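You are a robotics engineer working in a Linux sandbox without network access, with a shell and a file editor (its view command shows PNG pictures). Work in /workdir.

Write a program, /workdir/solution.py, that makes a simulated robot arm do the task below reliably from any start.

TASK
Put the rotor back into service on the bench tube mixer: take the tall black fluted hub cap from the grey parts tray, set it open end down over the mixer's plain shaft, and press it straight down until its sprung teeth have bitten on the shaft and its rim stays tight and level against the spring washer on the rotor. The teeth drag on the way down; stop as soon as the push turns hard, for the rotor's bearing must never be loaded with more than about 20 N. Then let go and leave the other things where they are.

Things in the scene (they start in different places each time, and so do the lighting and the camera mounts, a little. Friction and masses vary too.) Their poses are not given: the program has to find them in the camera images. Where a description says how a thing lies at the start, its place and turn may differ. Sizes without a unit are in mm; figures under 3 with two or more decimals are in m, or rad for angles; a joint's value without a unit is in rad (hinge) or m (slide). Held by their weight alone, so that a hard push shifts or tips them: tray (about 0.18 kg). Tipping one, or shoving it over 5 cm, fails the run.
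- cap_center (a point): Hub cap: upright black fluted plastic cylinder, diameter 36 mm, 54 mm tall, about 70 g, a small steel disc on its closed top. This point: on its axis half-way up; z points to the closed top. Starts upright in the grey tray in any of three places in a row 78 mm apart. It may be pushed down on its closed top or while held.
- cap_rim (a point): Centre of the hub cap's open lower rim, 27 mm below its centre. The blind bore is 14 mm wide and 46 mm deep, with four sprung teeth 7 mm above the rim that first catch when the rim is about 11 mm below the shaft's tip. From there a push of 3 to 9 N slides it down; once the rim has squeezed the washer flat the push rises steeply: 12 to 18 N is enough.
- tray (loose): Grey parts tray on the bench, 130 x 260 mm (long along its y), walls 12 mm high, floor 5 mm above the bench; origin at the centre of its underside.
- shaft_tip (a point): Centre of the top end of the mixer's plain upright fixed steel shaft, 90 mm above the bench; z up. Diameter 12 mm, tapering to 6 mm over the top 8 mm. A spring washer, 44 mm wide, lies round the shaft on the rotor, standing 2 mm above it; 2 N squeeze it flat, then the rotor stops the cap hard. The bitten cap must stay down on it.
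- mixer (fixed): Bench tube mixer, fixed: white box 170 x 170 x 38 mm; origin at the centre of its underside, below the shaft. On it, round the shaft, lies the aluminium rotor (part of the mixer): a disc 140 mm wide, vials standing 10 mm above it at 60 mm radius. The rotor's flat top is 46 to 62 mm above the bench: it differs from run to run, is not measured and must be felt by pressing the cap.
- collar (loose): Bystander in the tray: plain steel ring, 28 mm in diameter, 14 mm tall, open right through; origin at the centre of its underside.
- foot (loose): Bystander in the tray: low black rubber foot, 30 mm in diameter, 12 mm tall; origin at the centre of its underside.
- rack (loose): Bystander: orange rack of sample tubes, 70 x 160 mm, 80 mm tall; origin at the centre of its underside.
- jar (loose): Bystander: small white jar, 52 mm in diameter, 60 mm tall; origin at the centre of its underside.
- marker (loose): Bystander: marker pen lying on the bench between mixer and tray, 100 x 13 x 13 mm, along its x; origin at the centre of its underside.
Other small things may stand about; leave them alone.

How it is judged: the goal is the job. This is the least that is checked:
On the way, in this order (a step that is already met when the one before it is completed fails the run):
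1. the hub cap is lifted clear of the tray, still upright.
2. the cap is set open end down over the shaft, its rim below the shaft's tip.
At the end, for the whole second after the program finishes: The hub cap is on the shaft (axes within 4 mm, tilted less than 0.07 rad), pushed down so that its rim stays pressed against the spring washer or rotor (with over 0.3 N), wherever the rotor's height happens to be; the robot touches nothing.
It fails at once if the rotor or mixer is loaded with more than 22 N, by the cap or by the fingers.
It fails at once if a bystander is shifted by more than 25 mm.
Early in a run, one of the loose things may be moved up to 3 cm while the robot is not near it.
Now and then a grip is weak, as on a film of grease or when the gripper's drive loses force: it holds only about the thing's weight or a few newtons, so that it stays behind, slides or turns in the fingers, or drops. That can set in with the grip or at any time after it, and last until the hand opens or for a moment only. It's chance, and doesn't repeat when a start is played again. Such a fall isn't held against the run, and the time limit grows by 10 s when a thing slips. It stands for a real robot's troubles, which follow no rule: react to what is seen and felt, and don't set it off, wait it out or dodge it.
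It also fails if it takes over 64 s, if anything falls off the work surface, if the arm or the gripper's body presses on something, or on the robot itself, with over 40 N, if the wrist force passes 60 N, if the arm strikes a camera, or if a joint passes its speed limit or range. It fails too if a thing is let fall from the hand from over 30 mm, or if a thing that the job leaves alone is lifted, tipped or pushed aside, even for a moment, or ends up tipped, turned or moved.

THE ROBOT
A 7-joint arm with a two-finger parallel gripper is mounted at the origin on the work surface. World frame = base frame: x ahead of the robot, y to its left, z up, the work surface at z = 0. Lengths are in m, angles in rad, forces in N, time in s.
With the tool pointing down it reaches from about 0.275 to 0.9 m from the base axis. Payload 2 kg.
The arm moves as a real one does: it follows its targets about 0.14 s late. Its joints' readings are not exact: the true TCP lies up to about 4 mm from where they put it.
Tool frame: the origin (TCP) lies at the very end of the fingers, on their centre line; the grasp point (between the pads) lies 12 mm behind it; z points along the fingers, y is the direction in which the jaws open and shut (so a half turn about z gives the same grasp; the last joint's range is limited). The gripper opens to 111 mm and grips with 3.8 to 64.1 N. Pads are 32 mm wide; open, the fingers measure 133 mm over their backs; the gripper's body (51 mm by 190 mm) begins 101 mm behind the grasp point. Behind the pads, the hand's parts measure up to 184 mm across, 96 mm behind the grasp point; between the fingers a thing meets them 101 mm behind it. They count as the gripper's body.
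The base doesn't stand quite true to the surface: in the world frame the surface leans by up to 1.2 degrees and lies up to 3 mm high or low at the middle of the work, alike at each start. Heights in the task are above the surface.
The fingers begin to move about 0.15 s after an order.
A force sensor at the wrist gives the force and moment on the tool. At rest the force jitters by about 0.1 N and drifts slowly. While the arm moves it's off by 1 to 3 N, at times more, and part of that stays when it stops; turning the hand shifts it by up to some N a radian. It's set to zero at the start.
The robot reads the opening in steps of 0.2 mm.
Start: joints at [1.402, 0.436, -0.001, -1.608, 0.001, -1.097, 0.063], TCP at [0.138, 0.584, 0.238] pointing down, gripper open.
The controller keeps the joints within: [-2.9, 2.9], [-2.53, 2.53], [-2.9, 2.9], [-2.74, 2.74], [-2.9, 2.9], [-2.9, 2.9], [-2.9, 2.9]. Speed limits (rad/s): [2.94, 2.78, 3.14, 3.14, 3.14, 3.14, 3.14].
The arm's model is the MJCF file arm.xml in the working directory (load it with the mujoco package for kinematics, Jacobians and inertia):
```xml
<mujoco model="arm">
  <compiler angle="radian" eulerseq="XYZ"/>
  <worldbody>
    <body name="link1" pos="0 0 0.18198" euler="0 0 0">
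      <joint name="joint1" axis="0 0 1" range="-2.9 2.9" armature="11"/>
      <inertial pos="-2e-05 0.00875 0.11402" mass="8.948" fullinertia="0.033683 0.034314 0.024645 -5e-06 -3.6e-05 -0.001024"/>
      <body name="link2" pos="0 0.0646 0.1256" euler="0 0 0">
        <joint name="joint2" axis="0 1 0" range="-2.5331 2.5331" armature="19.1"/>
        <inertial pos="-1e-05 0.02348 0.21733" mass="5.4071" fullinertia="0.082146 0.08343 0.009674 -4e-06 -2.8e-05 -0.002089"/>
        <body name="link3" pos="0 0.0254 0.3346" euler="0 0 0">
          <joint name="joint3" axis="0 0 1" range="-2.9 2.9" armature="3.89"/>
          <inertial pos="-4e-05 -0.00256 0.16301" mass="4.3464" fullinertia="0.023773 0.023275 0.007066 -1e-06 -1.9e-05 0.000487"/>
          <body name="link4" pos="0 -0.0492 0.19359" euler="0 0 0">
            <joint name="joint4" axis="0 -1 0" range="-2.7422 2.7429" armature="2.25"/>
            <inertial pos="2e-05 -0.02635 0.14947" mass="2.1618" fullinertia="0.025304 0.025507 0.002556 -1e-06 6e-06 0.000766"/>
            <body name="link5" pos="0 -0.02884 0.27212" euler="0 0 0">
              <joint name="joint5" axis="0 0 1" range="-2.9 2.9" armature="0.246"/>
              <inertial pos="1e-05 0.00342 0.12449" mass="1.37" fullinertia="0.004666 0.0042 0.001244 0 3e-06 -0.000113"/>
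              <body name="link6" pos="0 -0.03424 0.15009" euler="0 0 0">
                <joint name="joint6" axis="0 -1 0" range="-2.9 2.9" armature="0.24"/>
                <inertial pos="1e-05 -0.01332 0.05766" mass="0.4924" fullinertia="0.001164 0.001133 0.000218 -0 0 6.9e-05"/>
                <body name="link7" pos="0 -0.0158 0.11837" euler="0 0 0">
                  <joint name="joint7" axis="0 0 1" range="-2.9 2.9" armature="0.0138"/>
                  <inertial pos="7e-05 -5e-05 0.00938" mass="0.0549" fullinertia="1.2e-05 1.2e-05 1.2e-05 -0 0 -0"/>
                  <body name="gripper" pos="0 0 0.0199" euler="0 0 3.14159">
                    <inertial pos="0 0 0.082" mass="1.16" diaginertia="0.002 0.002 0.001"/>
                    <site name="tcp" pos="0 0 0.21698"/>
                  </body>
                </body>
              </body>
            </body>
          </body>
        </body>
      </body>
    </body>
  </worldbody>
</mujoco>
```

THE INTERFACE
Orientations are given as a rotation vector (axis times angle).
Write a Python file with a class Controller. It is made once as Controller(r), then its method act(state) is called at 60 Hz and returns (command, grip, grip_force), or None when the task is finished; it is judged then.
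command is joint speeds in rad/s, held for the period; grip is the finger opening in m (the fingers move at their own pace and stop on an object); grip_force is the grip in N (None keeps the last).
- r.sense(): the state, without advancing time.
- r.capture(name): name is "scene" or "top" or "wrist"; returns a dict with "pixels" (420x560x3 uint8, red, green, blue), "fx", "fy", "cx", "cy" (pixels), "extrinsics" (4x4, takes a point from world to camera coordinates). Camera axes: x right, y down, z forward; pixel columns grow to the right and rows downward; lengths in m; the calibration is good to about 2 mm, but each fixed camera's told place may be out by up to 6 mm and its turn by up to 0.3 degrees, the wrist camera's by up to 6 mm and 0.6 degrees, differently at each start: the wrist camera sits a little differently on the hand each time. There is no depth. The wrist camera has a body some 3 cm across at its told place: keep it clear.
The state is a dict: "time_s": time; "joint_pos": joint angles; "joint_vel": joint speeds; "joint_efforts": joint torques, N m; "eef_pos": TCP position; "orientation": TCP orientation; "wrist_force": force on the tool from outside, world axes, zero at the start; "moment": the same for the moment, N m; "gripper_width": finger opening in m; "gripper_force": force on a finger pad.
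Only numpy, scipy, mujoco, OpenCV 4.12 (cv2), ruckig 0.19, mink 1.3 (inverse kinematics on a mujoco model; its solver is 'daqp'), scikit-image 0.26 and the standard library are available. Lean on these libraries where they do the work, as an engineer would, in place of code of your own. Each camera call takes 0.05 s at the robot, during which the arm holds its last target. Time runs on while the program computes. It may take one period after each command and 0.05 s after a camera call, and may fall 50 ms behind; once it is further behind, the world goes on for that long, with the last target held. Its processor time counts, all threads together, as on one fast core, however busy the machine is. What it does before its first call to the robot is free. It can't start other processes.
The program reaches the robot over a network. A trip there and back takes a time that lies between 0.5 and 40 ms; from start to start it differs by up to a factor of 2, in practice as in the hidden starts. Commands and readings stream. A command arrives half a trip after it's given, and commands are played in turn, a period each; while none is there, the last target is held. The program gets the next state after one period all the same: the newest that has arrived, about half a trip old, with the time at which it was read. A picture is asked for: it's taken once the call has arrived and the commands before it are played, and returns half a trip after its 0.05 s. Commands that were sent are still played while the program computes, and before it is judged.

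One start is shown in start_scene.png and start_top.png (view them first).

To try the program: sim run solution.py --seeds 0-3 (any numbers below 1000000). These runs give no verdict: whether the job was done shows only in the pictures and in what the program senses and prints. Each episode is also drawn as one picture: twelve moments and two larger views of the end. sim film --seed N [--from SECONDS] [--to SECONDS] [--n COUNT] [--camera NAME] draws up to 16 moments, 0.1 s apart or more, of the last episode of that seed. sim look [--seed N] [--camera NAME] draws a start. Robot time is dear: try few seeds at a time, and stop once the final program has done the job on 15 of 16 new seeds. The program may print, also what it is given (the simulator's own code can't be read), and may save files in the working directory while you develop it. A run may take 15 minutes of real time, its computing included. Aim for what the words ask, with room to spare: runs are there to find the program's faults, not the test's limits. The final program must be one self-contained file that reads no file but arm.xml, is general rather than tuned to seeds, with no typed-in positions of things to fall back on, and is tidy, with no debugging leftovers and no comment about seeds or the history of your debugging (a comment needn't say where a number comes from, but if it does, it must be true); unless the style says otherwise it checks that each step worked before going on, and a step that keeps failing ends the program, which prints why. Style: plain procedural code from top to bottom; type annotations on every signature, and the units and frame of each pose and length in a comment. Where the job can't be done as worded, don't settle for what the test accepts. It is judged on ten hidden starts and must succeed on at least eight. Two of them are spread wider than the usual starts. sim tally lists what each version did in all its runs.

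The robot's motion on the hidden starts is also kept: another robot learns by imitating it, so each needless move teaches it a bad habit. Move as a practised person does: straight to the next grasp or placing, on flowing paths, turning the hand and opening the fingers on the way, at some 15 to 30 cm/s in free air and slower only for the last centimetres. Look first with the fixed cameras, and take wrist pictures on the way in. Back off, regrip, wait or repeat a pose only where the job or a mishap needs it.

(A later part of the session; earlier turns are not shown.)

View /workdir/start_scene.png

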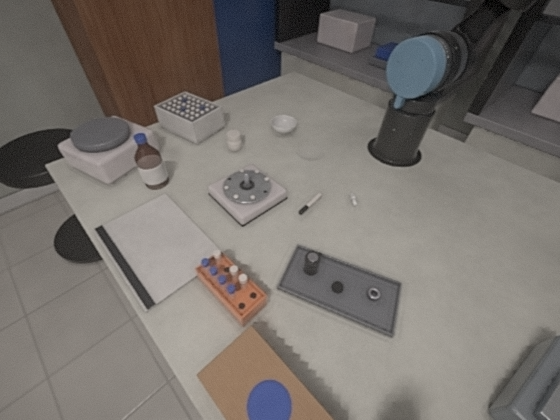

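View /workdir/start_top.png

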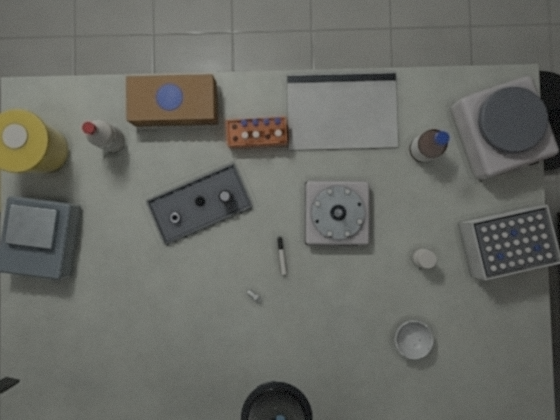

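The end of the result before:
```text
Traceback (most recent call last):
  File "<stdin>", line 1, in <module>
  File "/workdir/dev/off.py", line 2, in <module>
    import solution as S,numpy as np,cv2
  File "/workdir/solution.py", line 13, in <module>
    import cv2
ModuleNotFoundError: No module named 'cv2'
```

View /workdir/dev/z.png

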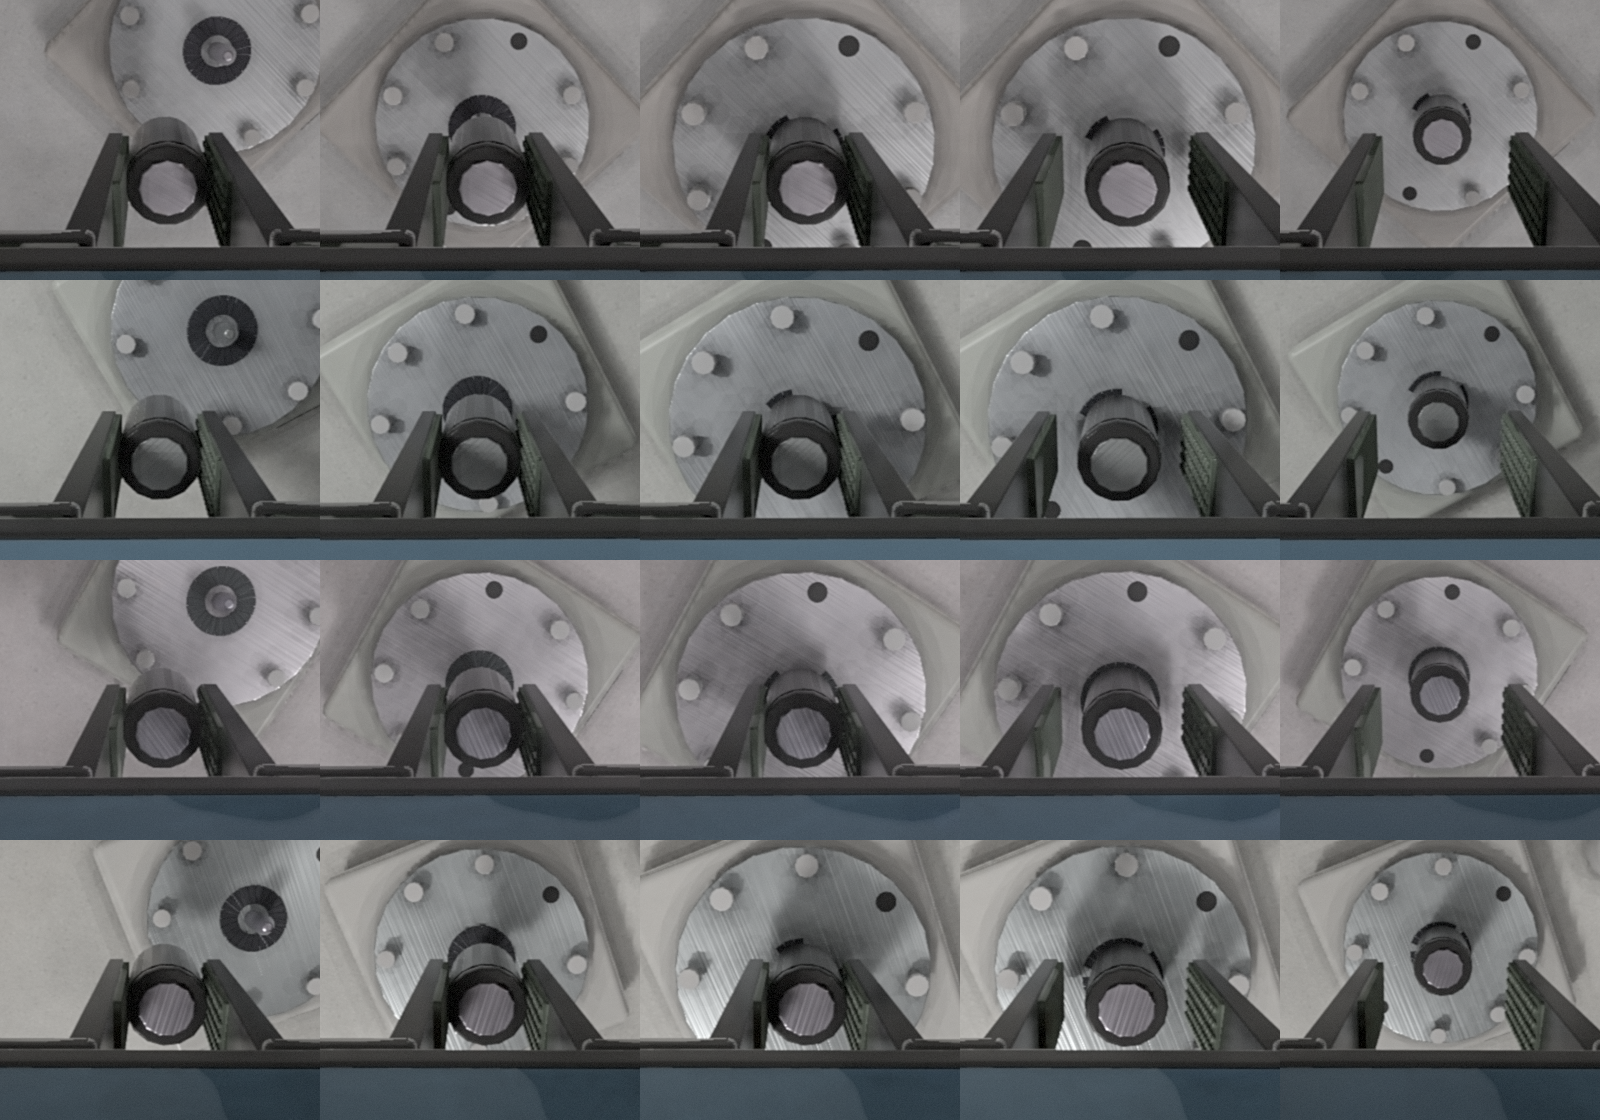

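```bash
cd /workdir; PYTHONPATH=dev:$PYTHONPATH python - <<'E'
from off import *
d=pickle.load(open(sorted(glob.glob('dev/s0_*'))[0],'rb'));st=dict(d['state'])
a=S.make_arm(N(sense=lambda:st))
def job():
    yield from S.move(a,np.array([.5,.2,.11,-.9,0]),blend=.035);print('a')
    yield from S.move(a,np.array([.505,.2,.08,-.9,0]),blend=.015);print('b')
    yield from S.lower(a,np.array([.505,.2,.025,-.9,0]));print('c')
    yield from S.halt(a,.3)
    yield from S.move(a,np.array([.505,.2,.148,-.9,0]),.22,blend=.05);print('d')
    yield from S.move(a,np.array([.5,-.2,.148,-.9,0]),blend=.03);print('e')
    yield from S.move(a,np.array([.505,-.205,.123,-.9,0]));print('f')
    for _ in range(20): yield from S.glide(a,np.array([0,0,-.012]))
    yield from S.halt(a)
g=job();c=next(g);k=0
try:
    while 1:
        st['time_s']+=1/60;c=g.send(st);k+=1
        if k%8==0:print(round(st['time_s'],2),a.joints.get_transform_frame_to_world('tcp','site').translation(),np.array(a.path.current_velocity),abs(c[0]).max().round(2))
except StopIteration:print(a.joints.q)
fo=S.fit_outline
def fo2(*x):
    o=fo(*x);print('fit',x[1](0*o[0])[:3,3],o);return o
S.fit_outline=fo2;ims=[]
for f in('dev/p1_587_102.pkl','dev/p2_522_222.pkl'):
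    P={p['tag']:p for p in pickle.load(open(f,'rb'))[1]};P['wrist']=P['start'];a=arm(P,P['start']['s']);S.calibrate_wrist_camera(a);P['wrist']=P['lifted'];S.see_hold(S.take_wrist_picture(a))
    ims.append(cv2.resize(P['wrist']['pixels'][220:350,230:360,::-1],None,fx=5,fy=5))
cv2.imwrite('dev/z.png',np.hstack(ims))
E
```

View /workdir/dev/z.png

```text
0.28 [0.143 0.579 0.234] [ 0.08  -0.08  -0.058 -0.333 -0.   ] 0.22
0.42 [0.16  0.561 0.226] [ 0.176 -0.181 -0.061 -0.867 -0.   ] 0.48
0.55 [0.185 0.535 0.218] [ 0.185 -0.198 -0.061 -1.205 -0.   ] 0.79
0.68 [0.209 0.509 0.21 ] [ 0.185 -0.198 -0.061 -1.21  -0.   ] 0.78
0.82 [0.234 0.483 0.202] [ 0.185 -0.198 -0.061 -1.21  -0.   ] 0.75
0.95 [0.259 0.456 0.194] [ 0.185 -0.198 -0.061 -1.21  -0.   ] 0.73
1.08 [0.283 0.43  0.186] [ 0.185 -0.198 -0.061 -1.21  -0.   ] 0.71
1.22 [0.308 0.403 0.178] [ 0.185 -0.198 -0.061 -1.21  -0.   ] 0.69
1.35 [0.333 0.377 0.17 ] [ 0.185 -0.198 -0.061 -1.21  -0.   ] 0.68
1.48 [0.358 0.351 0.161] [ 0.185 -0.198 -0.061 -1.21  -0.   ] 0.67
1.62 [0.382 0.324 0.153] [ 0.185 -0.198 -0.061 -1.21  -0.   ] 0.67
1.75 [0.407 0.298 0.145] [ 0.185 -0.198 -0.061 -1.21  -0.   ] 0.67
1.88 [0.432 0.271 0.137] [ 0.185 -0.198 -0.061 -1.21  -0.   ] 0.68
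2.02 [0.456 0.245 0.129] [ 0.185 -0.198 -0.061 -1.193 -0.   ] 0.68
2.15 [0.481 0.219 0.121] [ 0.169 -0.173 -0.061 -0.806 -0.   ] 0.46
a
2.28 [0.497 0.203 0.11 ] [ 0.068 -0.068 -0.124 -0.273 -0.   ] 0.23
b
2.42 [0.501 0.2   0.091] [ 0.021 -0.    -0.128 -0.    -0.   ] 0.26
2.55 [0.503 0.2   0.078] [ 0.005 -0.    -0.102 -0.    -0.   ] 0.21
2.68 [0.503 0.2   0.062] [ 0.005 -0.    -0.12  -0.    -0.   ] 0.25
2.82 [0.504 0.2   0.046] [ 0.005 -0.    -0.12  -0.    -0.   ] 0.25
2.95 [0.504 0.2   0.031] [ 0.005 -0.    -0.092 -0.    -0.   ] 0.19
3.08 [0.505 0.2   0.025] [ 0.004 -0.    -0.005 -0.    -0.   ] 0.02
c
3.22 [0.505 0.2   0.025] [ 0.  0.  0. -0.  0.] 0.0
3.35 [0.505 0.2   0.025] [ 0.  0.  0. -0.  0.] 0.0
3.48 [0.505 0.2   0.025] [0.    0.    0.004 0.    0.   ] 0.01
3.62 [0.505 0.2   0.031] [0.    0.    0.093 0.    0.   ] 0.18
3.75 [0.505 0.2   0.05 ] [0.    0.    0.198 0.    0.   ] 0.4
3.88 [0.505 0.2   0.079] [0.   0.   0.22 0.   0.  ] 0.47
d
4.02 [0.505 0.2   0.108] [-0.003 -0.004  0.216  0.     0.   ] 0.47
4.15 [0.505 0.194 0.132] [-0.003 -0.093  0.127  0.     0.   ] 0.26
4.28 [0.504 0.175 0.142] [-0.003 -0.2    0.024  0.     0.   ] 0.33
4.42 [0.504 0.142 0.143] [-0.003 -0.277  0.004  0.     0.   ] 0.49
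4.55 [0.503 0.105 0.143] [-0.003 -0.278  0.004  0.     0.   ] 0.52
4.68 [0.503 0.068 0.144] [-0.003 -0.278  0.004  0.     0.   ] 0.54
4.82 [0.503 0.031 0.144] [-0.003 -0.278  0.004  0.     0.   ] 0.55
4.95 [ 0.502 -0.007  0.145] [-0.003 -0.278  0.004  0.     0.   ] 0.55
5.08 [ 0.502 -0.044  0.145] [-0.003 -0.278  0.004  0.     0.   ] 0.55
5.22 [ 0.502 -0.081  0.146] [-0.003 -0.278  0.004  0.     0.   ] 0.55
5.35 [ 0.501 -0.118  0.146] [-0.003 -0.278  0.004  0.     0.   ] 0.54
5.48 [ 0.501 -0.155  0.147] [-0.003 -0.263  0.004  0.     0.   ] 0.5
e
5.62 [ 0.501 -0.183  0.147] [ 0.01  -0.162 -0.014  0.     0.   ] 0.3
5.75 [ 0.502 -0.198  0.139] [ 0.011 -0.057 -0.1    0.     0.   ] 0.18
5.88 [ 0.504 -0.203  0.126] [ 0.011 -0.033 -0.066  0.     0.   ] 0.13
6.02 [ 0.505 -0.205  0.123] [0. 0. 0. 0. 0.] 0.0
f
6.15 [ 0.505 -0.205  0.122] [ 0.     0.    -0.012  0.     0.   ] 0.03
6.28 [ 0.505 -0.205  0.12 ] [ 0.     0.    -0.012  0.     0.   ] 0.03
6.42 [ 0.505 -0.205  0.119] [ 0.  0. -0.  0.  0.] 0.0
[-0.316  0.486  0.    -1.876 -0.    -0.78   0.584]
fit [ 0.  0. -0.] (array([ 0.002,  0.003, -0.002, -0.002, -0.006, -0.005]), 0.9907407407407407)
fit [ 0.007 -0.001 -0.046] (array([-0.   , -0.   ,  0.001, -0.352]), 0.55)
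fit [-0. -0. -0.] (array([-0.003, -0.001, -0.002, -0.006,  0.005, -0.005]), 1.0)
fit [ 0.007  0.001 -0.046] (array([ 0.005,  0.   , -0.012, -0.041]), 0.6166666666666667)
```

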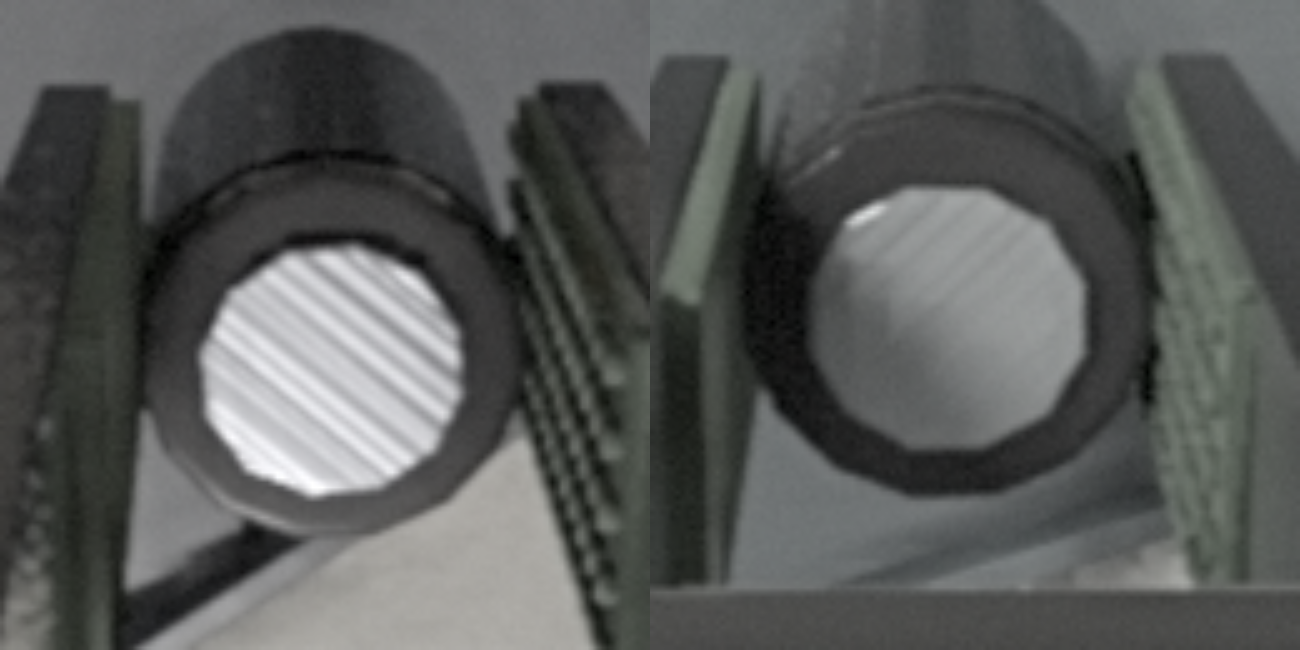

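```bash
cd /workdir; PYTHONPATH=dev python - <<'E'
from ed import *
rep('''# The disc's last edge counts against the collar, which has a dark hole there.
DISC_EDGES = ((DISC_RADIUS, -0.65), (CAP_RADIUS - 0.0005, 0.35), (0.006, -0.3))''','''DISC_EDGES = ((DISC_RADIUS, -0.7), (CAP_RADIUS - 0.0005, 0.3))''')
rep("size = np.hypot(slope_x, slope_y) + 0.015","size = cv2.dilate(np.hypot(slope_x, slope_y), None) + 0.015")
rep('''    scores = [inside * edge_score(plan_view(view, level), step, edges) for level in levels]
''','''    scores = []
    for level in levels:
        plan = plan_view(view, level)
        hole = ring_mean(plan, step, 0.008, 0.011) - ring_mean(plan, step, 0, 0.005)  # the collar's
        scores.append(inside * (edge_score(plan, step, edges) - np.clip(hole - 0.2, 0, 0.4)))
''')
rep("(3, 1.5))","(5, 2))")
rep('''         stop: Callable[[Arm], bool] | None = None) -> Generator[Command, dict, bool]:''','''         stop: Callable[[Arm], bool] | None = None,
         straight: bool = True) -> Generator[Command, dict, bool]:''')
rep('''for the next move to flow on.
''','''for the next move to flow on.
    Unless straight, each axis arrives as soon as it can.
''')
rep('''    path.synchronization = ruckig.Synchronization.Phase
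''','')
rep('''    arm.path.target_position = pose
''','''    timing = ruckig.Synchronization
    arm.path.synchronization = timing.Phase if straight else timing.No
    arm.path.target_position = pose
''')
rep("move(arm, pose, speed,\n","move(arm, pose, speed, straight=False,\n")
E
python dev/off.py | cut -c1-150;cat solution.py dev/tail.py > logged.py; sim run logged.py --seeds 8-9 | grep -v drawn
```

```text
[ 0.572 -0.153  0.056] [0.59  0.354 0.059] [(1.56, 0.65, array([ 0.473, -0.003])), (1.87, 1.28, array([0.566, 0.549]))] [-4.279  1.752 -1.252] 0.013
[ 0.482 -0.261  0.056] [0.59  0.105 0.059] [(1.73, 0.65, array([0.626, 0.234])), (1.83, 1.16, array([0.563, 0.09 ]))] [ 2.13   2.962 -1.706] 0.011
[ 0.536 -0.288  0.056] [0.455 0.126 0.059] [(1.62, 0.68, array([0.488, 0.192])), (1.86, 1.27, array([ 0.749, -0.546]))] [-0.236  3.515  0.888] 0.009
[ 0.485 -0.249  0.056] [0.584 0.042 0.059] [(1.73, 0.67, array([0.545, 0.111])), (1.9, 1.27, array([0.77 , 0.039]))] [ 1.425 -4.698 -0.007] 0.01
[ 0.545 -0.255  0.056] [0.557 0.12  0.059] [(1.67, 0.69, array([ 0.356, -0.456])), (1.87, 1.28, array([0.755, 0.045]))] [ 0.218 -0.264 -3.445] 0.009
[ 0.56  -0.21   0.056] [0.536 0.309 0.059] [(1.68, 0.65, array([0.536, 0.309])), (1.93, 1.05, array([0.779, 0.039]))] [-0.757 -2.766  3.059] 0.011
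[ 0.512 -0.315  0.056] [0.455 0.183 0.059] [(1.46, 0.69, array([0.455, 0.183])), (1.92, 1.18, array([0.479, 0.201]))] [ 1.435  0.5   -5.047] 0.01
[ 0.512 -0.339  0.056] [0.416 0.354 0.059] [(1.82, 0.88, array([0.425, 0.321])), (1.85, 1.25, array([0.389, 0.369]))] [ 1.138  0.993 -2.504] 0.009
[ 0.587 -0.207  0.056] [0.551 0.24  0.059] [(1.81, 0.76, array([ 0.404, -0.345])), (1.9, 1.09, array([ 0.668, -0.147]))] [-2.85   1.041 -1.931] 0.009
[ 0.557 -0.207  0.056] [0.527 0.225 0.059] [(1.66, 0.65, array([ 0.761, -0.48 ])), (1.86, 1.17, array([0.773, 0.057]))] [-3.148 -0.577 -2.272] 0.011
[ 0.515 -0.3    0.056] [0.47  0.039 0.059] [(1.64, 0.61, array([0.509, 0.153])), (1.69, 1.23, array([0.575, 0.54 ]))] [-4.441  2.154  2.67 ] 0.013
[ 0.479 -0.147  0.056] [0.584 0.321 0.059] [(1.55, 0.81, array([ 0.494, -0.435])), (1.93, 1.17, array([ 0.545, -0.093]))] [-0.011  3.356  2.14 ] 0.011
in50 [0.446 0.123 0.061] (0.8, 0.3)  0.027
lifted Hold(disc=array([-0.006, -0.   , -0.024]), tilt=-0.0063278870861425964) (0.71, -0.0)  0.017
m Hold(disc=array([-0.005, -0.   , -0.025]), tilt=-0.016609932323366265) (0.72, -0.0) (array([ 0.525, -0.286,  0.053]), 4.946711387396165e-07) 0.03
in50 [0.553 0.124 0.055] (0.77, 0.31)  0.026
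lifted Hold(disc=array([-0.004, -0.   , -0.023]), tilt=-0.0071186130793199145) (0.75, -0.0)  0.016
m Hold(disc=array([-0.005, -0.   , -0.022]), tilt=-0.008511655603148233) (0.74, -0.0) (array([ 0.541, -0.249,  0.049]), 1.311119752059665e-07) 0.031
in50 [0.582 0.104 0.056] (0.78, 0.28)  0.027
lifted Hold(disc=array([-0.007,  0.   , -0.018]), tilt=0.004380253746510694) (0.55, -0.0)  0.018
m Hold(disc=array([-0.007, -0.   , -0.02 ]), tilt=-0.002236891561144601) (0.64, -0.0) (array([ 0.475, -0.261,  0.059]), 2.6584337199303427e-07) 0.03
in50 [0.591 0.346 0.054] (0.8, 0.29)  0.025
lifted Hold(disc=array([ 0.006,  0.   , -0.018]), tilt=-0.00011015868597256256) (0.65, 0.23)  0.018
m Hold(disc=array([ 0.006, -0.   , -0.017]), tilt=0.004762913829893911) (0.64, 0.29) (array([ 0.574, -0.161,  0.053]), -1.1317475718115803e-07) 0.03
in [0.456 0.186 0.06 ] (0.8, 0.33)  0.027
lifted Hold(disc=array([-0.001, -0.   , -0.032]), tilt=-0.004613025202784259) (0.7, 0.34)  0.018
m Hold(disc=array([-0.002,  0.   , -0.03 ]), tilt=0.006643668397490653) (0.68, 0.27) (array([ 0.51 , -0.313,  0.048]), 1.7934055308193536e-07) 0.033
over Hold(disc=array([-0.002, -0.   , -0.03 ]), tilt=-0.013813061319363818) (0.68, 0.29)  0.018
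in [0.526 0.226 0.056] (0.77, 0.33)  0.029
lifted Hold(disc=array([-0.001, -0.   , -0.029]), tilt=0.007203187255003286) (0.65, 0.0)  0.021
m Hold(disc=array([-0.001, -0.   , -0.03 ]), tilt=0.002461436933163764) (0.68, 0.0) (array([ 0.553, -0.202,  0.06 ]), 2.1911998664579035e-07) 0.037
over Hold(disc=array([-0.001, -0.   , -0.03 ]), tilt=-0.009262010427882363) (0.69, 0.0)  0.021
in [0.535 0.311 0.056] (0.78, 0.37)  0.031
lifted Hold(disc=array([ 0.   , -0.   , -0.031]), tilt=-0.010946832832285886) (0.67, 0.37)  0.021
m Hold(disc=array([-0.   , -0.   , -0.029]), tilt=-0.00496703808500419) (0.7, 0.0) (array([ 0.562, -0.211,  0.06 ]), -1.8709550880035774e-07) 0.036
over Hold(disc=array([-0.001,  0.   , -0.028]), tilt=0.0028977588116715918) (0.68, 0.0)  0.018
in [0.582 0.042 0.057] (0.8, 0.31)  0.024
lifted Hold(disc=array([-0.001, -0.   , -0.028]), tilt=0.007011294929646753) (0.62, -0.0)  0.016
m Hold(disc=array([-0.001, -0.   , -0.03 ]), tilt=-0.002344975619922333) (0.69, -0.0) (array([ 0.483, -0.25 ,  0.055]), 1.4304443080825494e-06) 0.035
over Hold(disc=array([-0.001, -0.   , -0.03 ]), tilt=-0.006474453189600629) (0.69, -0.0)  0.021
seed 8: ran (36.55 s)
  peaks (forces smoothed over 0.04 s; joint_speed as a share of its limit): {'wrist_N': 21.25, 'joint_speed': 0.21}
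  printed:
    0.00 spot_cap [0.551 0.24  0.059]
    2.21 see_cap [0.5491 0.2405 0.0612]
    4.14 see_hold Hold(disc=array([-0.0008, -0.0002, -0.03  ]), tilt=-0.014633334222266602)
    5.94 see_hold Hold(disc=array([-0.0007, -0.0003, -0.0301]), tilt=-0.010936056040719105)
    9.31 see_hold Hold(disc=array([-0.0009, -0.0002, -0.0298]), tilt=0.01305960656294967)
    10.23 push hard washer [ 0.5827 -0.2044  0.058 ] rim-washer 3.7 maxF [ 1.8  4.4 21.5]
    10.52 see_cap [ 0.5836 -0.2037  0.1162]
    11.45 see_cap [ 0.5837 -0.2038  0.1169]
    15.82 push hard washer [ 0.5827 -0.2044  0.058 ] rim-washer 3.6 maxF [ 2.5  2.  18.5]
    16.82 see_cap [ 0.5834 -0.2036  0.1159]
    17.48 see_cap [ 0.5837 -0.2038  0.1171]
    21.73 push hard washer [ 0.5827 -0.2044  0.058 ] rim-washer 3.6 maxF [ 2.9  2.3 18.6]
    22.71 see_cap [ 0.5836 -0.2037  0.1162]
    23.38 see_cap [ 0.5836 -0.2038  0.1165]
    27.64 push hard washer [ 0.5827 -0.2044  0.058 ] rim-washer 3.6 maxF [ 2.1  1.2 18.1]
    28.62 see_cap [ 0.5835 -0.2037  0.116 ]
    29.29 see_cap [ 0.5836 -0.2038  0.1165]
    33.55 push hard washer [ 0.5827 -0.2044  0.058 ] rim-washer 3.6 maxF [ 1.9  2.7 17.4]
    34.53 see_cap [ 0.5835 -0.2037  0.1168]
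    35.20 see_cap [ 0.5837 -0.204   0.1178]
    Giving up: the cap is still not seated after several tries.
    dev/r_14892.pkl
seed 9: ran (19.72 s)
  peaks (forces smoothed over 0.04 s; joint_speed as a share of its limit): {'wrist_N': 15.64, 'joint_speed': 0.32}
  printed:
    0.00 spot_cap [0.416 0.354 0.059]
    1.77 see_cap [0.406  0.3497 0.0585]
    3.73 see_hold Hold(disc=array([-0.0027, -0.    , -0.0292]), tilt=0.007832532498322928)
    The cap slipped as it was lifted.
    4.16 see_hold Hold(disc=array([-0.0027, -0.    , -0.0291]), tilt=0.007092461994690741)
    6.74 see_cap None
    6.74 see_cap [0.4019 0.3503 0.0548]
    7.11 see_cap [0.4018 0.3505 0.0537]
    9.12 see_hold Hold(disc=array([-0.0005,  0.    , -0.0334]), tilt=0.014010349094300989)
    11.80 see_hold Hold(disc=array([ 0.0002, -0.0001, -0.035 ]), tilt=7.27306413116427e-05)
    15.20 see_hold Hold(disc=array([ 0.0005, -0.0002, -0.0356]), tilt=-0.0200993810392373)
    17.38 push hard washer [ 0.5023 -0.3398  0.0618] rim-washer -2.3 maxF [ 3.2  3.4 13.8]
    17.67 see_cap [ 0.5027 -0.3389  0.1149]
    The cap is pressed home.
    dev/r_69576.pkl
2 run
```

```bash
cd /workdir; PYTHONPATH=dev:$PYTHONPATH python - <<'E'
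from off import *
ims=[]
for f in('dev/r_14892.pkl','dev/r_69576.pkl'):
    log,pics=pickle.load(open(f,'rb'));print([p['tag'] for p in pics])
    ims.append(np.hstack([p['pixels'][...,::-1] for p in pics if p['tag'] in('2.21','5.94','10.52','1.77','11.80','17.67')]))
cv2.imwrite('dev/z.png',np.vstack(ims))
log,pics=pickle.load(open('dev/r_14892.pkl','rb'))
for l in log:
    if 10.02<l['time_s']<10.5 or 15.6<l['time_s']<16:print('%.3f %.2f'%(l['time_s'],l['eef_pos'][2]*1e3),l['wrist_force'],abs(l['cmd'][0]).max().round(4))
E
```

View /workdir/dev/z.png

```text
['0.00', '0.00', '0.00', '2.21', '4.14', '5.94', '9.31', '10.52', '11.45', '16.82', '17.48', '22.71', '23.38', '28.62', '29.29', '34.53', '35.20']
['0.00', '0.00', '0.00', '1.77', '3.73', '4.16', '6.74', '6.74', '7.11', '9.12', '11.80', '15.20', '17.67']
10.033 86.87 [1.18  2.878 1.239] 0.0231
10.050 86.69 [1.089 2.907 1.098] 0.0231
10.067 86.51 [0.964 3.012 1.317] 0.0226
10.083 86.32 [0.84  2.825 1.707] 0.0217
10.100 86.13 [0.897 2.941 1.592] 0.0209
10.117 85.94 [0.844 3.154 1.46 ] 0.02
10.133 85.76 [1.034 3.19  1.973] 0.0192
10.150 85.69 [-0.126  4.405 11.709] 0.0182
10.167 85.65 [-0.96   5.265 17.654] 0.0139
10.183 85.63 [-1.354  5.718 20.747] 0.0064
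10.200 85.62 [-1.234  5.579 20.467] 0.0012
10.217 85.63 [-1.305  5.733 20.353] 0.0
10.233 85.63 [-1.553  5.779 20.271] 0.0
10.250 85.62 [-1.367  5.819 20.168] 0.0
10.267 85.64 [-1.511  5.907 20.185] 0.0
10.283 85.64 [-1.558  5.912 20.646] 0.0
10.300 85.63 [-1.806  5.878 20.599] 0.0
10.317 85.63 [-1.911  5.924 20.565] 0.0
10.333 85.62 [-1.97   6.001 20.682] 0.0
10.350 85.62 [-1.871  6.044 20.843] 0.0
10.367 85.63 [-1.908  6.141 20.91 ] 0.0
10.383 85.63 [-2.187  6.166 20.898] 0.0
10.400 85.48 [1.616 1.584 1.08 ] 0.0
10.417 85.22 [ 0.084  1.518 -1.306] 0.0
10.433 85.06 [0.606 1.365 1.008] 0.0
10.450 84.78 [0.714 1.678 0.408] 0.0
10.467 84.47 [ 0.074  1.685 -0.705] 0.0
10.483 84.24 [ 0.122  1.13  -0.217] 0.0
15.617 116.72 [0.28  1.625 0.117] 0.0237
15.633 116.53 [0.339 1.735 0.24 ] 0.0237
15.650 116.33 [0.293 1.751 1.639] 0.0232
15.667 116.16 [0.221 1.473 1.581] 0.0225
15.683 115.98 [-0.055  1.739  1.685] 0.0216
15.700 115.81 [-0.101  1.368  1.732] 0.0208
15.717 115.66 [-0.124  1.934  5.977] 0.0201
15.733 115.61 [-1.495  2.355 11.215] 0.019
15.750 115.57 [-1.87   2.862 16.602] 0.0147
15.767 115.55 [-2.066  2.84  18.209] 0.0069
15.783 115.55 [-2.187  2.764 18.729] 0.0014
15.800 115.56 [-2.087  3.046 18.534] 0.0
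15.817 115.55 [-2.184  3.092 18.608] 0.0
15.833 115.55 [-2.494  3.122 19.034] 0.0
15.850 115.56 [-2.769  3.057 19.404] 0.0
15.867 115.55 [-2.949  3.235 19.359] 0.0
15.883 115.54 [-3.128  3.265 19.289] 0.0
15.900 115.55 [-3.162  3.266 19.583] 0.0
15.917 115.55 [-3.322  3.355 19.873] 0.0
15.933 115.55 [-3.361  3.439 19.697] 0.0
15.950 115.56 [-3.261  3.505 19.837] 0.0
15.967 115.55 [-3.474  3.506 19.71 ] 0.0
15.983 115.54 [-3.347  3.425 19.609] 0.0007
```

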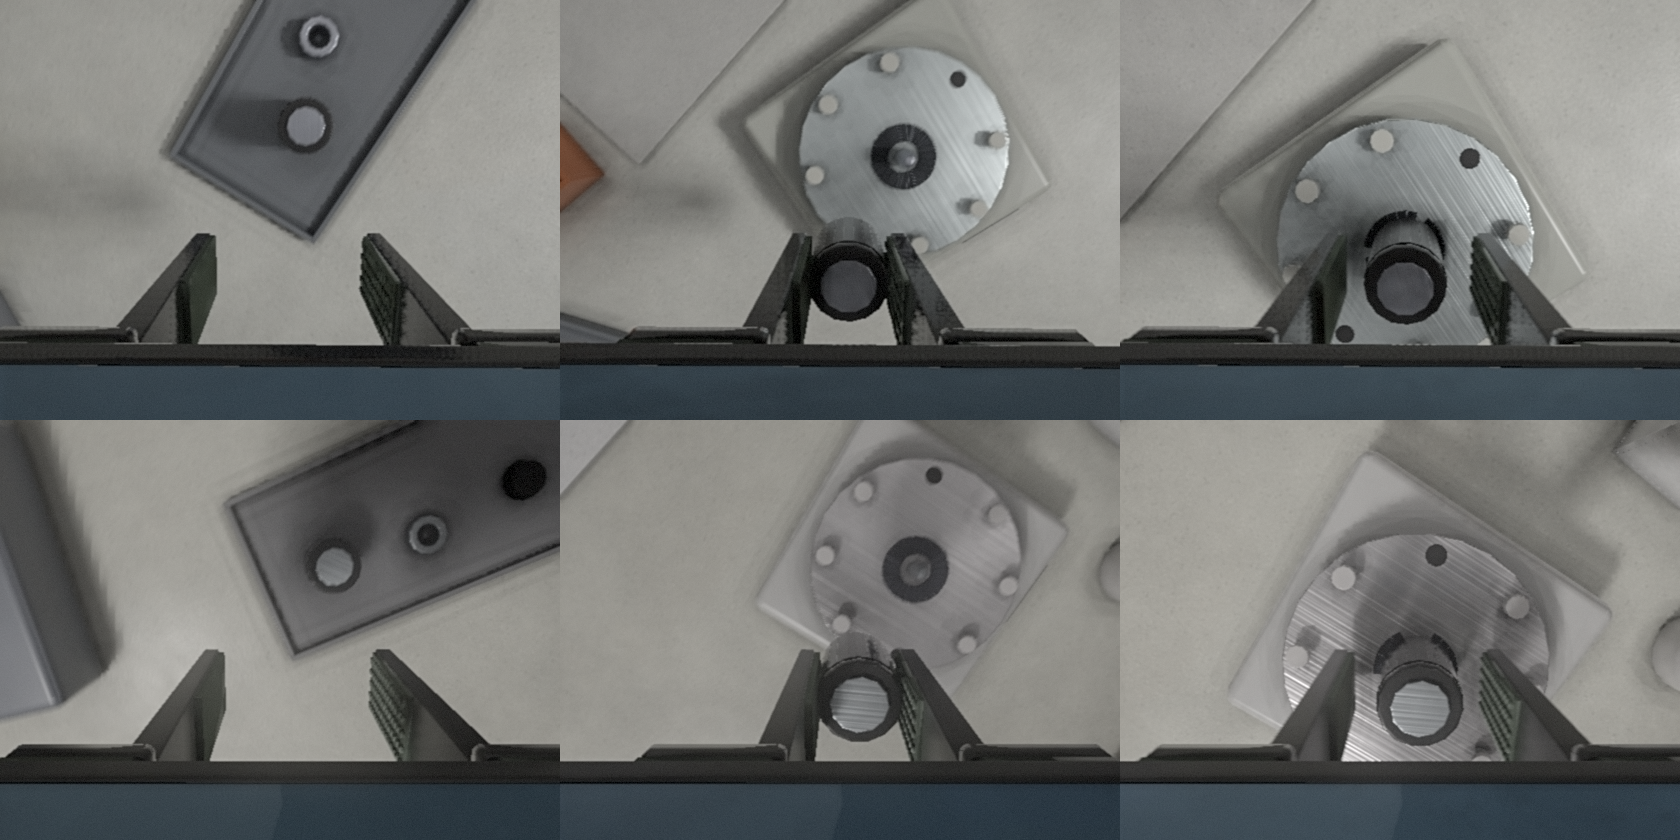

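```bash
cd /workdir; cat > dev/gam.py <<'E'
from off import *
S.best_point=bp
fe=S.find_edges
runs=[]
for f in sorted(glob.glob('dev/p2_*')):
    log,pics=pickle.load(open(f,'rb'));P={p['tag']:p for p in pics};runs.append((pics,P['in'],P['lifted'],P['m'],P['open'],P['pressed']['s']['eef_pos'][2],P['closed']['s']['eef_pos']))
for f,t in(('dev/r_14892.pkl',('2.21','4.14','5.94','10.52',10.23,3.5)),('dev/r_69576.pkl',('1.77','3.73','11.80','17.67',17.38,3.1))):
    log,pics=pickle.load(open(f,'rb'));P={p['tag']:p for p in pics};at=lambda T:min(log,key=lambda l:abs(l['time_s']-T))['eef_pos'];runs.append((pics,*[P[k] for k in t[:4]],at(t[4])[2],at(t[5])))
for g in(1,1.6,2.2,2.8):
  S.find_edges=lambda v,*a:fe(S.View(255*(v.grey/255)**g,v.focal,v.centre,v.camera_from_world),*a);print('gamma',g)
  for pics,i,l,m,o,zs,gp in runs:
    P=dict(top=pics[0],scene=pics[1],wrist=pics[2]);a=arm(P,pics[2]['s']);k=S.find_edges;S.find_edges=fe;S.calibrate_wrist_camera(a);S.find_edges=k
    t=S.take_picture(a,'top');w=S.spot_washer(t);c=S.spot_cap(t,S.take_picture(a,'scene'),w)
    def V(p):P['wrist']=p;return S.take_wrist_picture(a)
    d=S.see_cap(V(i),c,.045,.005);hl=S.see_hold(V(l));h=S.see_hold(V(m));W=S.find_circle(V(m),w,S.WASHER_EDGES,.025,.008)[0];V(o);e=S.see_cap_on_shaft(a,W)
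    print('in %.1f  in-lift %.1f  hold %.1f %.1f  washer %.1f rim-washer %.1f  end'%(d[2]*1e3,(d[2]-gp[2]+hl.disc[2])*1e3,hl.disc[2]*1e3,h.disc[2]*1e3,W[2]*1e3,(zs-.054-h.disc[2]-W[2])*1e3),(e-W)*1e3)
E
PYTHONPATH=dev:$PYTHONPATH python dev/gam.py
```

```text
gamma 1
in 59.5  in-lift 2.0  hold -32.1 -30.0  washer 48.4 rim-washer -2.6  end [ 0.633 -0.4   52.557]
in 55.8  in-lift 1.6  hold -28.9 -29.6  washer 59.7 rim-washer -2.0  end [ 0.533 -0.369 52.553]
in 56.5  in-lift -0.2  hold -31.4 -29.4  washer 59.7 rim-washer -1.2  end [ 0.863 -0.213 52.922]
in 57.1  in-lift 3.6  hold -28.2 -29.7  washer 54.7 rim-washer -2.9  end [ 0.493 -0.301 51.813]
in 61.2  in-lift 4.0  hold -30.0 -30.1  washer 58.0 rim-washer 3.7  end [ 0.987  0.704 58.164]
in 58.5  in-lift 4.6  hold -29.2 -35.0  washer 61.8 rim-washer -2.3  end [ 0.337  0.848 53.109]
gamma 1.6
in 57.7  in-lift 1.5  hold -30.8 -28.5  washer 49.6 rim-washer -5.3  end [ 0.051 -0.194 50.257]
in 54.0  in-lift 1.4  hold -27.2 -28.0  washer 60.9 rim-washer -4.9  end [ 0.009 -0.135 50.218]
in 54.8  in-lift -0.5  hold -30.0 -28.2  washer 60.6 rim-washer -3.4  end [ 0.45  -0.063 51.095]
in 55.5  in-lift 3.5  hold -26.7 -28.3  washer 55.9 rim-washer -5.5  end [-0.12  -0.147 49.677]
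in 57.9  in-lift 2.4  hold -28.3 -28.0  washer 60.6 rim-washer -1.0  end [ 0.191  0.853 54.383]
in 55.5  in-lift 2.4  hold -28.4 -33.9  washer 63.4 rim-washer -4.9  end [-0.213  0.891 50.749]
gamma 2.2
in 56.0  in-lift 1.0  hold -29.7 -27.4  washer 50.7 rim-washer -7.5  end [-0.432 -0.03  48.32 ]
in 52.3  in-lift 1.3  hold -25.7 -26.8  washer 62.0 rim-washer -7.1  end [-0.435  0.066 48.228]
in 53.3  in-lift -0.7  hold -28.7 -27.0  washer 61.5 rim-washer -5.4  end [ 0.077  0.073 49.449]
in 54.0  in-lift 3.1  hold -25.5 -26.7  washer 56.9 rim-washer -8.2  end [-0.642 -0.024 47.815]
in 54.4  in-lift 0.2  hold -27.1 -26.8  washer 62.7 rim-washer -4.3  end [-0.439  1.032 51.401]
in 52.6  in-lift 0.3  hold -27.7 -32.9  washer 64.9 rim-washer -7.5  end [-0.732  1.001 48.496]
gamma 2.8
in 54.6  in-lift 1.0  hold -28.2 -26.5  washer 51.6 rim-washer -9.2  end [-0.841  0.107 46.687]
in 50.9  in-lift 1.0  hold -24.6 -24.7  washer 62.8 rim-washer -10.1  end [-0.803  0.232 46.588]
in 51.9  in-lift -1.0  hold -27.6 -25.0  washer 62.2 rim-washer -8.1  end [-0.247  0.187 48.016]
in 52.7  in-lift 2.6  hold -24.7 -25.1  washer 57.9 rim-washer -10.6  end [-1.07   0.064 46.278]
in 51.0  in-lift -2.3  hold -26.1 -25.3  washer 64.4 rim-washer -7.4  end [-0.95   1.167 48.945]
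in 50.0  in-lift -1.7  hold -27.0 -32.1  washer 66.2 rim-washer -9.5  end [-1.145  1.075 46.642]
```

```bash
cd /workdir; PYTHONPATH=dev python - <<'E'
from ed import *
rep('''DISC_RADIUS = 0.0117
WASHER_RADIUS = 0.022
''','''DISC_RADIUS = 0.01155  # as its edge shows in the pictures
WASHER_RADIUS = 0.0222  # likewise
''')
rep('''    values, share = fit_outline(view, lambda v: rigid(centre''','''    # Blur leaves an edge in its place only in linear light, so undo the camera's gamma.
    view = replace(view, grey=cv2.pow(view.grey, 2.2))
    values, share = fit_outline(view, lambda v: rigid(centre''')
rep("import dataclass, field","import dataclass, field, replace")
rep("if score < 0.4:","if score < 0.35:")
rep('''SLIDE_SPEED = 0.012  # m/s
CREEP_SPEED = 0.0025  # m/s
HARD_FORCE = 12.5 ''','''ENTRY_SPEED = 0.010  # m/s, while the rim could land on the shaft's tip
SLIDE_SPEED = 0.012  # m/s
CREEP_SPEED = 0.003  # m/s
HARD_FORCE = 12.0 ''')
rep("# The push.","# The push. Running into a hard stop brings about 1.7 N for each mm/s.")
rep('''        ease = min((rim_z - washer[2] - 0.0005) / 0.004, (10.0 - force[2]) / 6.0)
        speed = np.interp(ease, [0, 1], [CREEP_SPEED, SLIDE_SPEED])  # m/s
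''','''        ease = min((rim_z - washer[2] - 0.001) / 0.009, (10.0 - force[2]) / 6.0)
        fastest = ENTRY_SPEED if rim_z > SHAFT_TIP_Z - 0.007 else SLIDE_SPEED  # m/s
        speed = np.interp(ease, [0, 1], [CREEP_SPEED, fastest])  # m/s
''')
rep("gap[2] < 0.005","gap[2] < 0.007")
rep('''        return None

    yield from move(arm, at_height(grasp''','''        return None
    as_grasped = see_hold(take_wrist_picture(arm)) or Hold(np.array([0.0, 0.0, -GRIP_DEPTH]))

    yield from move(arm, at_height(grasp''')
rep('''    as_grasped = Hold(np.array([0.0, 0.0, -GRIP_DEPTH]))
''','')
rep("yield from halt(arm, 0.1)\n","yield from halt(arm, 0.07)\n")
E
cat solution.py dev/tail.py > logged.py; sim run logged.py --seeds 10-21 | grep -v -e drawn -e printed -e spot_cap | sed 's/(forces smoothed.*limit)//; s/Hold(disc=array//'
```

```text
seed 10: ran (21.18 s)
  peaks : {'wrist_N': 15.52, 'joint_speed': 0.22}
    2.59 see_cap [0.4651 0.0386 0.0575]
    4.01 see_hold ([-0.0021, -0.    , -0.0305]), tilt=0.01507933002559346)
    4.59 see_hold ([-0.0023, -0.    , -0.0302]), tilt=0.009742271208358036)
    6.01 see_hold ([-0.0025, -0.0001, -0.0295]), tilt=-0.0793312943267067)
    8.53 push blocked washer [ 0.5117 -0.2983  0.0612] rim-washer 24.3 maxF [ 1.6  1.6 11. ]
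    The cap caught on the shaft's tip.
    9.47 see_hold ([-0.0029, -0.0001, -0.0285]), tilt=-0.09445859403056685)
    12.23 push hard washer [ 0.5119 -0.298   0.0609] rim-washer 23.7 maxF [ 2.3  2.3 14.9]
    The cap caught on the shaft's tip.
    13.15 see_hold ([-0.0029, -0.0002, -0.0286]), tilt=-0.09303536754132122)
    15.92 push hard washer [ 0.5119 -0.298   0.0608] rim-washer 23.9 maxF [ 2.1  2.7 15. ]
    The cap caught on the shaft's tip.
    16.85 see_hold ([-0.0028, -0.0001, -0.0289]), tilt=-0.083826313435156)
    19.53 push blocked washer [ 0.5119 -0.298   0.0609] rim-washer 24.1 maxF [ 2.2  1.4 11.9]
    The cap caught on the shaft's tip.
    Giving up: the cap does not go over the shaft.
    dev/r_25420.pkl
seed 11: ran (17.02 s)
  peaks : {'wrist_N': 17.01, 'joint_speed': 0.3}
    2.17 see_cap None
    2.96 see_cap [0.5903 0.3238 0.0564]
    4.58 see_hold ([ 0.0008, -0.0001, -0.0322]), tilt=0.005309169691672038)
    5.16 see_hold ([ 0.0009, -0.0001, -0.0324]), tilt=-0.0012530821258690348)
    7.08 see_hold ([ 0.001 , -0.0002, -0.0328]), tilt=-0.004094250752284139)
    7.93 see_hold ([ 0.0005, -0.0001, -0.0316]), tilt=-0.0003544370237088014)
    11.78 see_hold ([ 0.0008, -0.0002, -0.0323]), tilt=-0.016873394784928615)
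    14.70 push hard washer [ 0.4808 -0.1437  0.0487] rim-washer -0.9 maxF [ 1.6  2.2 16.1]
    14.98 see_cap [ 0.4818 -0.1445  0.1041]
    The cap is pressed home.
    dev/r_71237.pkl
seed 12: ran (15.53 s)
  peaks : {'wrist_N': 14.34, 'joint_speed': 0.31}
    1.89 see_cap [0.5067 0.3464 0.0572]
    3.31 see_hold ([-0.0007, -0.    , -0.0313]), tilt=-0.005390196883517405)
    3.89 see_hold ([-0.0008, -0.    , -0.031 ]), tilt=-0.00939326446107018)
    5.91 see_hold ([-0.0007, -0.0001, -0.0313]), tilt=-0.049277413755653865)
    9.65 see_hold ([-0.0008, -0.0001, -0.0308]), tilt=-0.07389135331671808)
    13.22 push hard washer [ 0.5427 -0.167   0.0482] rim-washer -1.5 maxF [ 3.5  4.6 13. ]
    13.50 see_cap [ 0.5448 -0.1678  0.1032]
    The cap is pressed home.
    dev/r_32793.pkl
seed 13: ran (16.27 s)
  peaks : {'wrist_N': 15.66, 'joint_speed': 0.22}
    2.58 see_cap [0.6104 0.1501 0.0551]
    4.01 see_hold ([-0.0007, -0.0002, -0.0326]), tilt=0.011495229876558941)
    4.61 see_hold ([-0.001 , -0.0001, -0.032 ]), tilt=0.01673825804438806)
    6.47 see_hold ([-0.001 , -0.0001, -0.0318]), tilt=0.0156793373793309)
    10.21 see_hold ([-0.0009, -0.0002, -0.0321]), tilt=-0.022311451458403804)
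    13.94 push hard washer [ 0.4465 -0.2914  0.0501] rim-washer -3.3 maxF [ 1.7  2.7 15.3]
    14.22 see_cap [ 0.4475 -0.2915  0.1027]
    The cap is pressed home.
    dev/r_71661.pkl
seed 14: ran (15.07 s)
  peaks : {'wrist_N': 15.03, 'joint_speed': 0.22}
    2.29 see_cap [0.4904 0.1404 0.0573]
    3.71 see_hold ([-0.0011, -0.0001, -0.0325]), tilt=-0.00664350069870151)
    4.29 see_hold ([-0.001 , -0.0001, -0.0328]), tilt=-0.012297969103640977)
    5.79 see_hold ([-0.001 , -0.0002, -0.0327]), tilt=-0.039522844092823896)
    9.54 see_hold ([-0.0009, -0.0002, -0.0328]), tilt=-0.03918517449419937)
    12.73 push hard washer [ 0.4769 -0.2298  0.0504] rim-washer -1.7 maxF [ 1.7  4.7 13.5]
    13.02 see_cap [ 0.4793 -0.2306  0.1052]
    The cap is pressed home.
    dev/r_18406.pkl
seed 15: ran (43.49 s, 0.06 s of it while the program computed)
  peaks : {'wrist_N': 15.96, 'joint_speed': 0.22}
    2.51 see_cap None
    3.34 see_cap [0.6215 0.1933 0.055 ]
    4.96 see_hold ([ 0.0002, -0.0003, -0.0318]), tilt=-0.07096774285105042)
    5.56 see_hold ([ 0.0001, -0.0003, -0.0317]), tilt=-0.06104864834554594)
    7.13 see_hold ([ 0.0001, -0.0003, -0.0318]), tilt=-0.0002438562111846468)
    10.88 see_hold ([ 0.0126, -0.    , -0.0298]), tilt=-0.28400729168812383)
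    11.80 push hard washer [ 0.5224 -0.186   0.0587] rim-washer 5.3 maxF [ 4.4  5.2 12.4]
    12.08 see_cap [ 0.5265 -0.1853  0.1217]
    13.00 see_cap [ 0.5242 -0.1807  0.1136]
    18.68 push hard washer [ 0.5224 -0.186   0.0587] rim-washer 0.5 maxF [ 2.1  1.1 14.7]
    19.66 see_cap [ 0.5241 -0.1809  0.1109]
    20.34 see_cap [ 0.524  -0.1808  0.1111]
    25.93 push hard washer [ 0.5224 -0.186   0.0587] rim-washer 0.5 maxF [ 2.7  1.1 14.6]
    26.91 see_cap [ 0.5241 -0.1809  0.1113]
    27.59 see_cap [ 0.5241 -0.1809  0.1116]
    33.16 push hard washer [ 0.5224 -0.186   0.0587] rim-washer 0.5 maxF [ 2.5  1.7 14.7]
    34.14 see_cap [ 0.5242 -0.181   0.1118]
    34.83 see_cap [ 0.524  -0.1808  0.1114]
    40.42 push hard washer [ 0.5224 -0.186   0.0587] rim-washer 0.5 maxF [ 2.3  1.2 14.5]
    41.40 see_cap [ 0.5241 -0.1809  0.1112]
    42.08 see_cap [ 0.524  -0.1809  0.1114]
    Giving up: the cap is still not seated after several tries.
    dev/r_50850.pkl
seed 16: ran (15.54 s)
  peaks : {'wrist_N': 15.76, 'joint_speed': 0.23}
    2.24 see_cap [0.5553 0.2326 0.0572]
    3.66 see_hold ([-0.0018,  0.0001, -0.0294]), tilt=-0.07682951063599515)
    4.24 see_hold ([-0.002 ,  0.0003, -0.0292]), tilt=-0.056943117887062966)
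    5.88 see_hold ([-0.0018,  0.0003, -0.0295]), tilt=-0.06512575465626416)
    9.77 see_hold ([ 0.0011,  0.0003, -0.033 ]), tilt=-0.13086167526444137)
    13.20 push hard washer [ 0.531  -0.1656  0.0603] rim-washer -7.3 maxF [ 4.3  8.5 15. ]
    13.48 see_cap [ 0.5331 -0.1661  0.1141]
    The cap is pressed home.
    dev/r_76297.pkl
seed 17: ran (15.98 s)
  peaks : {'wrist_N': 14.39, 'joint_speed': 0.21}
    2.58 see_cap [0.6335 0.1669 0.0558]
    4.01 see_hold ([-0.0015,  0.    , -0.0304]), tilt=0.01879465560381672)
    4.61 see_hold ([-0.0017,  0.    , -0.0298]), tilt=0.01498756908310735)
    6.07 see_hold ([-0.002 ,  0.0002, -0.0259]), tilt=0.011452026440221114)
    9.75 see_hold ([-0.0019,  0.0003, -0.0258]), tilt=-0.06176089093366814)
    13.68 push hard washer [ 0.5458 -0.175   0.0551] rim-washer -4.8 maxF [ 2.7  2.8 13.4]
    13.97 see_cap [ 0.5467 -0.1734  0.1064]
    The cap is pressed home.
    dev/r_49001.pkl
seed 18: ran (15.67 s)
  peaks : {'wrist_N': 14.2, 'joint_speed': 0.32}
    1.61 see_cap [0.3839 0.4084 0.0583]
    3.02 see_hold ([-0.0019,  0.0001, -0.0315]), tilt=-0.001414375887525278)
    3.61 see_hold ([-0.002 ,  0.0001, -0.0313]), tilt=-0.0031128210928860964)
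    5.89 see_hold ([-0.0032,  0.0002, -0.0291]), tilt=0.01246331466959947)
    9.59 see_hold ([-0.0033,  0.0002, -0.0287]), tilt=-0.03396324307242436)
    13.37 push hard washer [ 0.5884 -0.1435  0.0521] rim-washer -3.2 maxF [ 3.9  5.  12.5]
    13.65 see_cap [ 0.588  -0.142   0.1045]
    The cap is pressed home.
    dev/r_43281.pkl
seed 19: ran (16.88 s)
  peaks : {'wrist_N': 15.07, 'joint_speed': 0.24}
    2.49 see_cap None
    3.33 see_cap [0.5803 0.1493 0.0562]
    4.94 see_hold ([-0.0001, -0.0002, -0.0311]), tilt=-0.0030153268177881415)
    5.53 see_hold ([-0.0003, -0.0002, -0.0307]), tilt=-0.06620114391811413)
    6.79 see_hold ([-0.0001, -0.0003, -0.031 ]), tilt=-0.06468602962887134)
    7.65 see_hold ([-0.0002, -0.0003, -0.031 ]), tilt=-0.06744440788367971)
    11.55 see_hold ([-0.0002, -0.0003, -0.0307]), tilt=-0.06995582960321015)
    14.57 push hard washer [ 0.451  -0.1304  0.0554] rim-washer -2.2 maxF [ 1.9  6.4 13.1]
    14.85 see_cap [ 0.4529 -0.1322  0.1102]
    The cap is pressed home.
    dev/r_48680.pkl
seed 20: ran (14.58 s)
  peaks : {'wrist_N': 14.51, 'joint_speed': 0.25}
    2.17 see_cap [0.5444 0.2576 0.0566]
    3.59 see_hold ([-0.    , -0.0001, -0.0335]), tilt=-0.0006301927555724379)
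    4.17 see_hold ([-0.0002, -0.0001, -0.033 ]), tilt=-0.003932615965464639)
    6.45 see_hold ([ 0.0002,  0.0001, -0.0329]), tilt=-0.011306641296946626)
    10.28 see_hold ([ 0.0002,  0.0001, -0.0331]), tilt=-0.020347475212767543)
    12.27 push hard washer [ 0.4867 -0.3121  0.0611] rim-washer -0.7 maxF [ 1.2  2.3 13.6]
    12.55 see_cap [ 0.4877 -0.3122  0.1158]
    The cap is pressed home.
    dev/r_30457.pkl
seed 21: ran (15.48 s)
  peaks : {'wrist_N': 14.97, 'joint_speed': 0.18}
    2.66 see_cap [0.6125 0.116  0.0545]
    4.09 see_hold ([-0.0005, -0.0003, -0.0347]), tilt=-0.00045886201810668454)
    4.69 see_hold ([-0.0006, -0.0003, -0.0345]), tilt=-0.0018404927018944046)
    5.86 see_hold ([-0.0007, -0.0003, -0.034 ]), tilt=-0.004685430029230272)
    9.59 see_hold ([-0.0008, -0.0003, -0.0339]), tilt=-0.01803595670944116)
    13.15 push hard washer [ 0.5671 -0.1583  0.0478] rim-washer -1.8 maxF [ 1.6  2.3 14.2]
    13.43 see_cap [ 0.568  -0.1588  0.1016]
    The cap is pressed home.
    dev/r_48187.pkl
12 run
```

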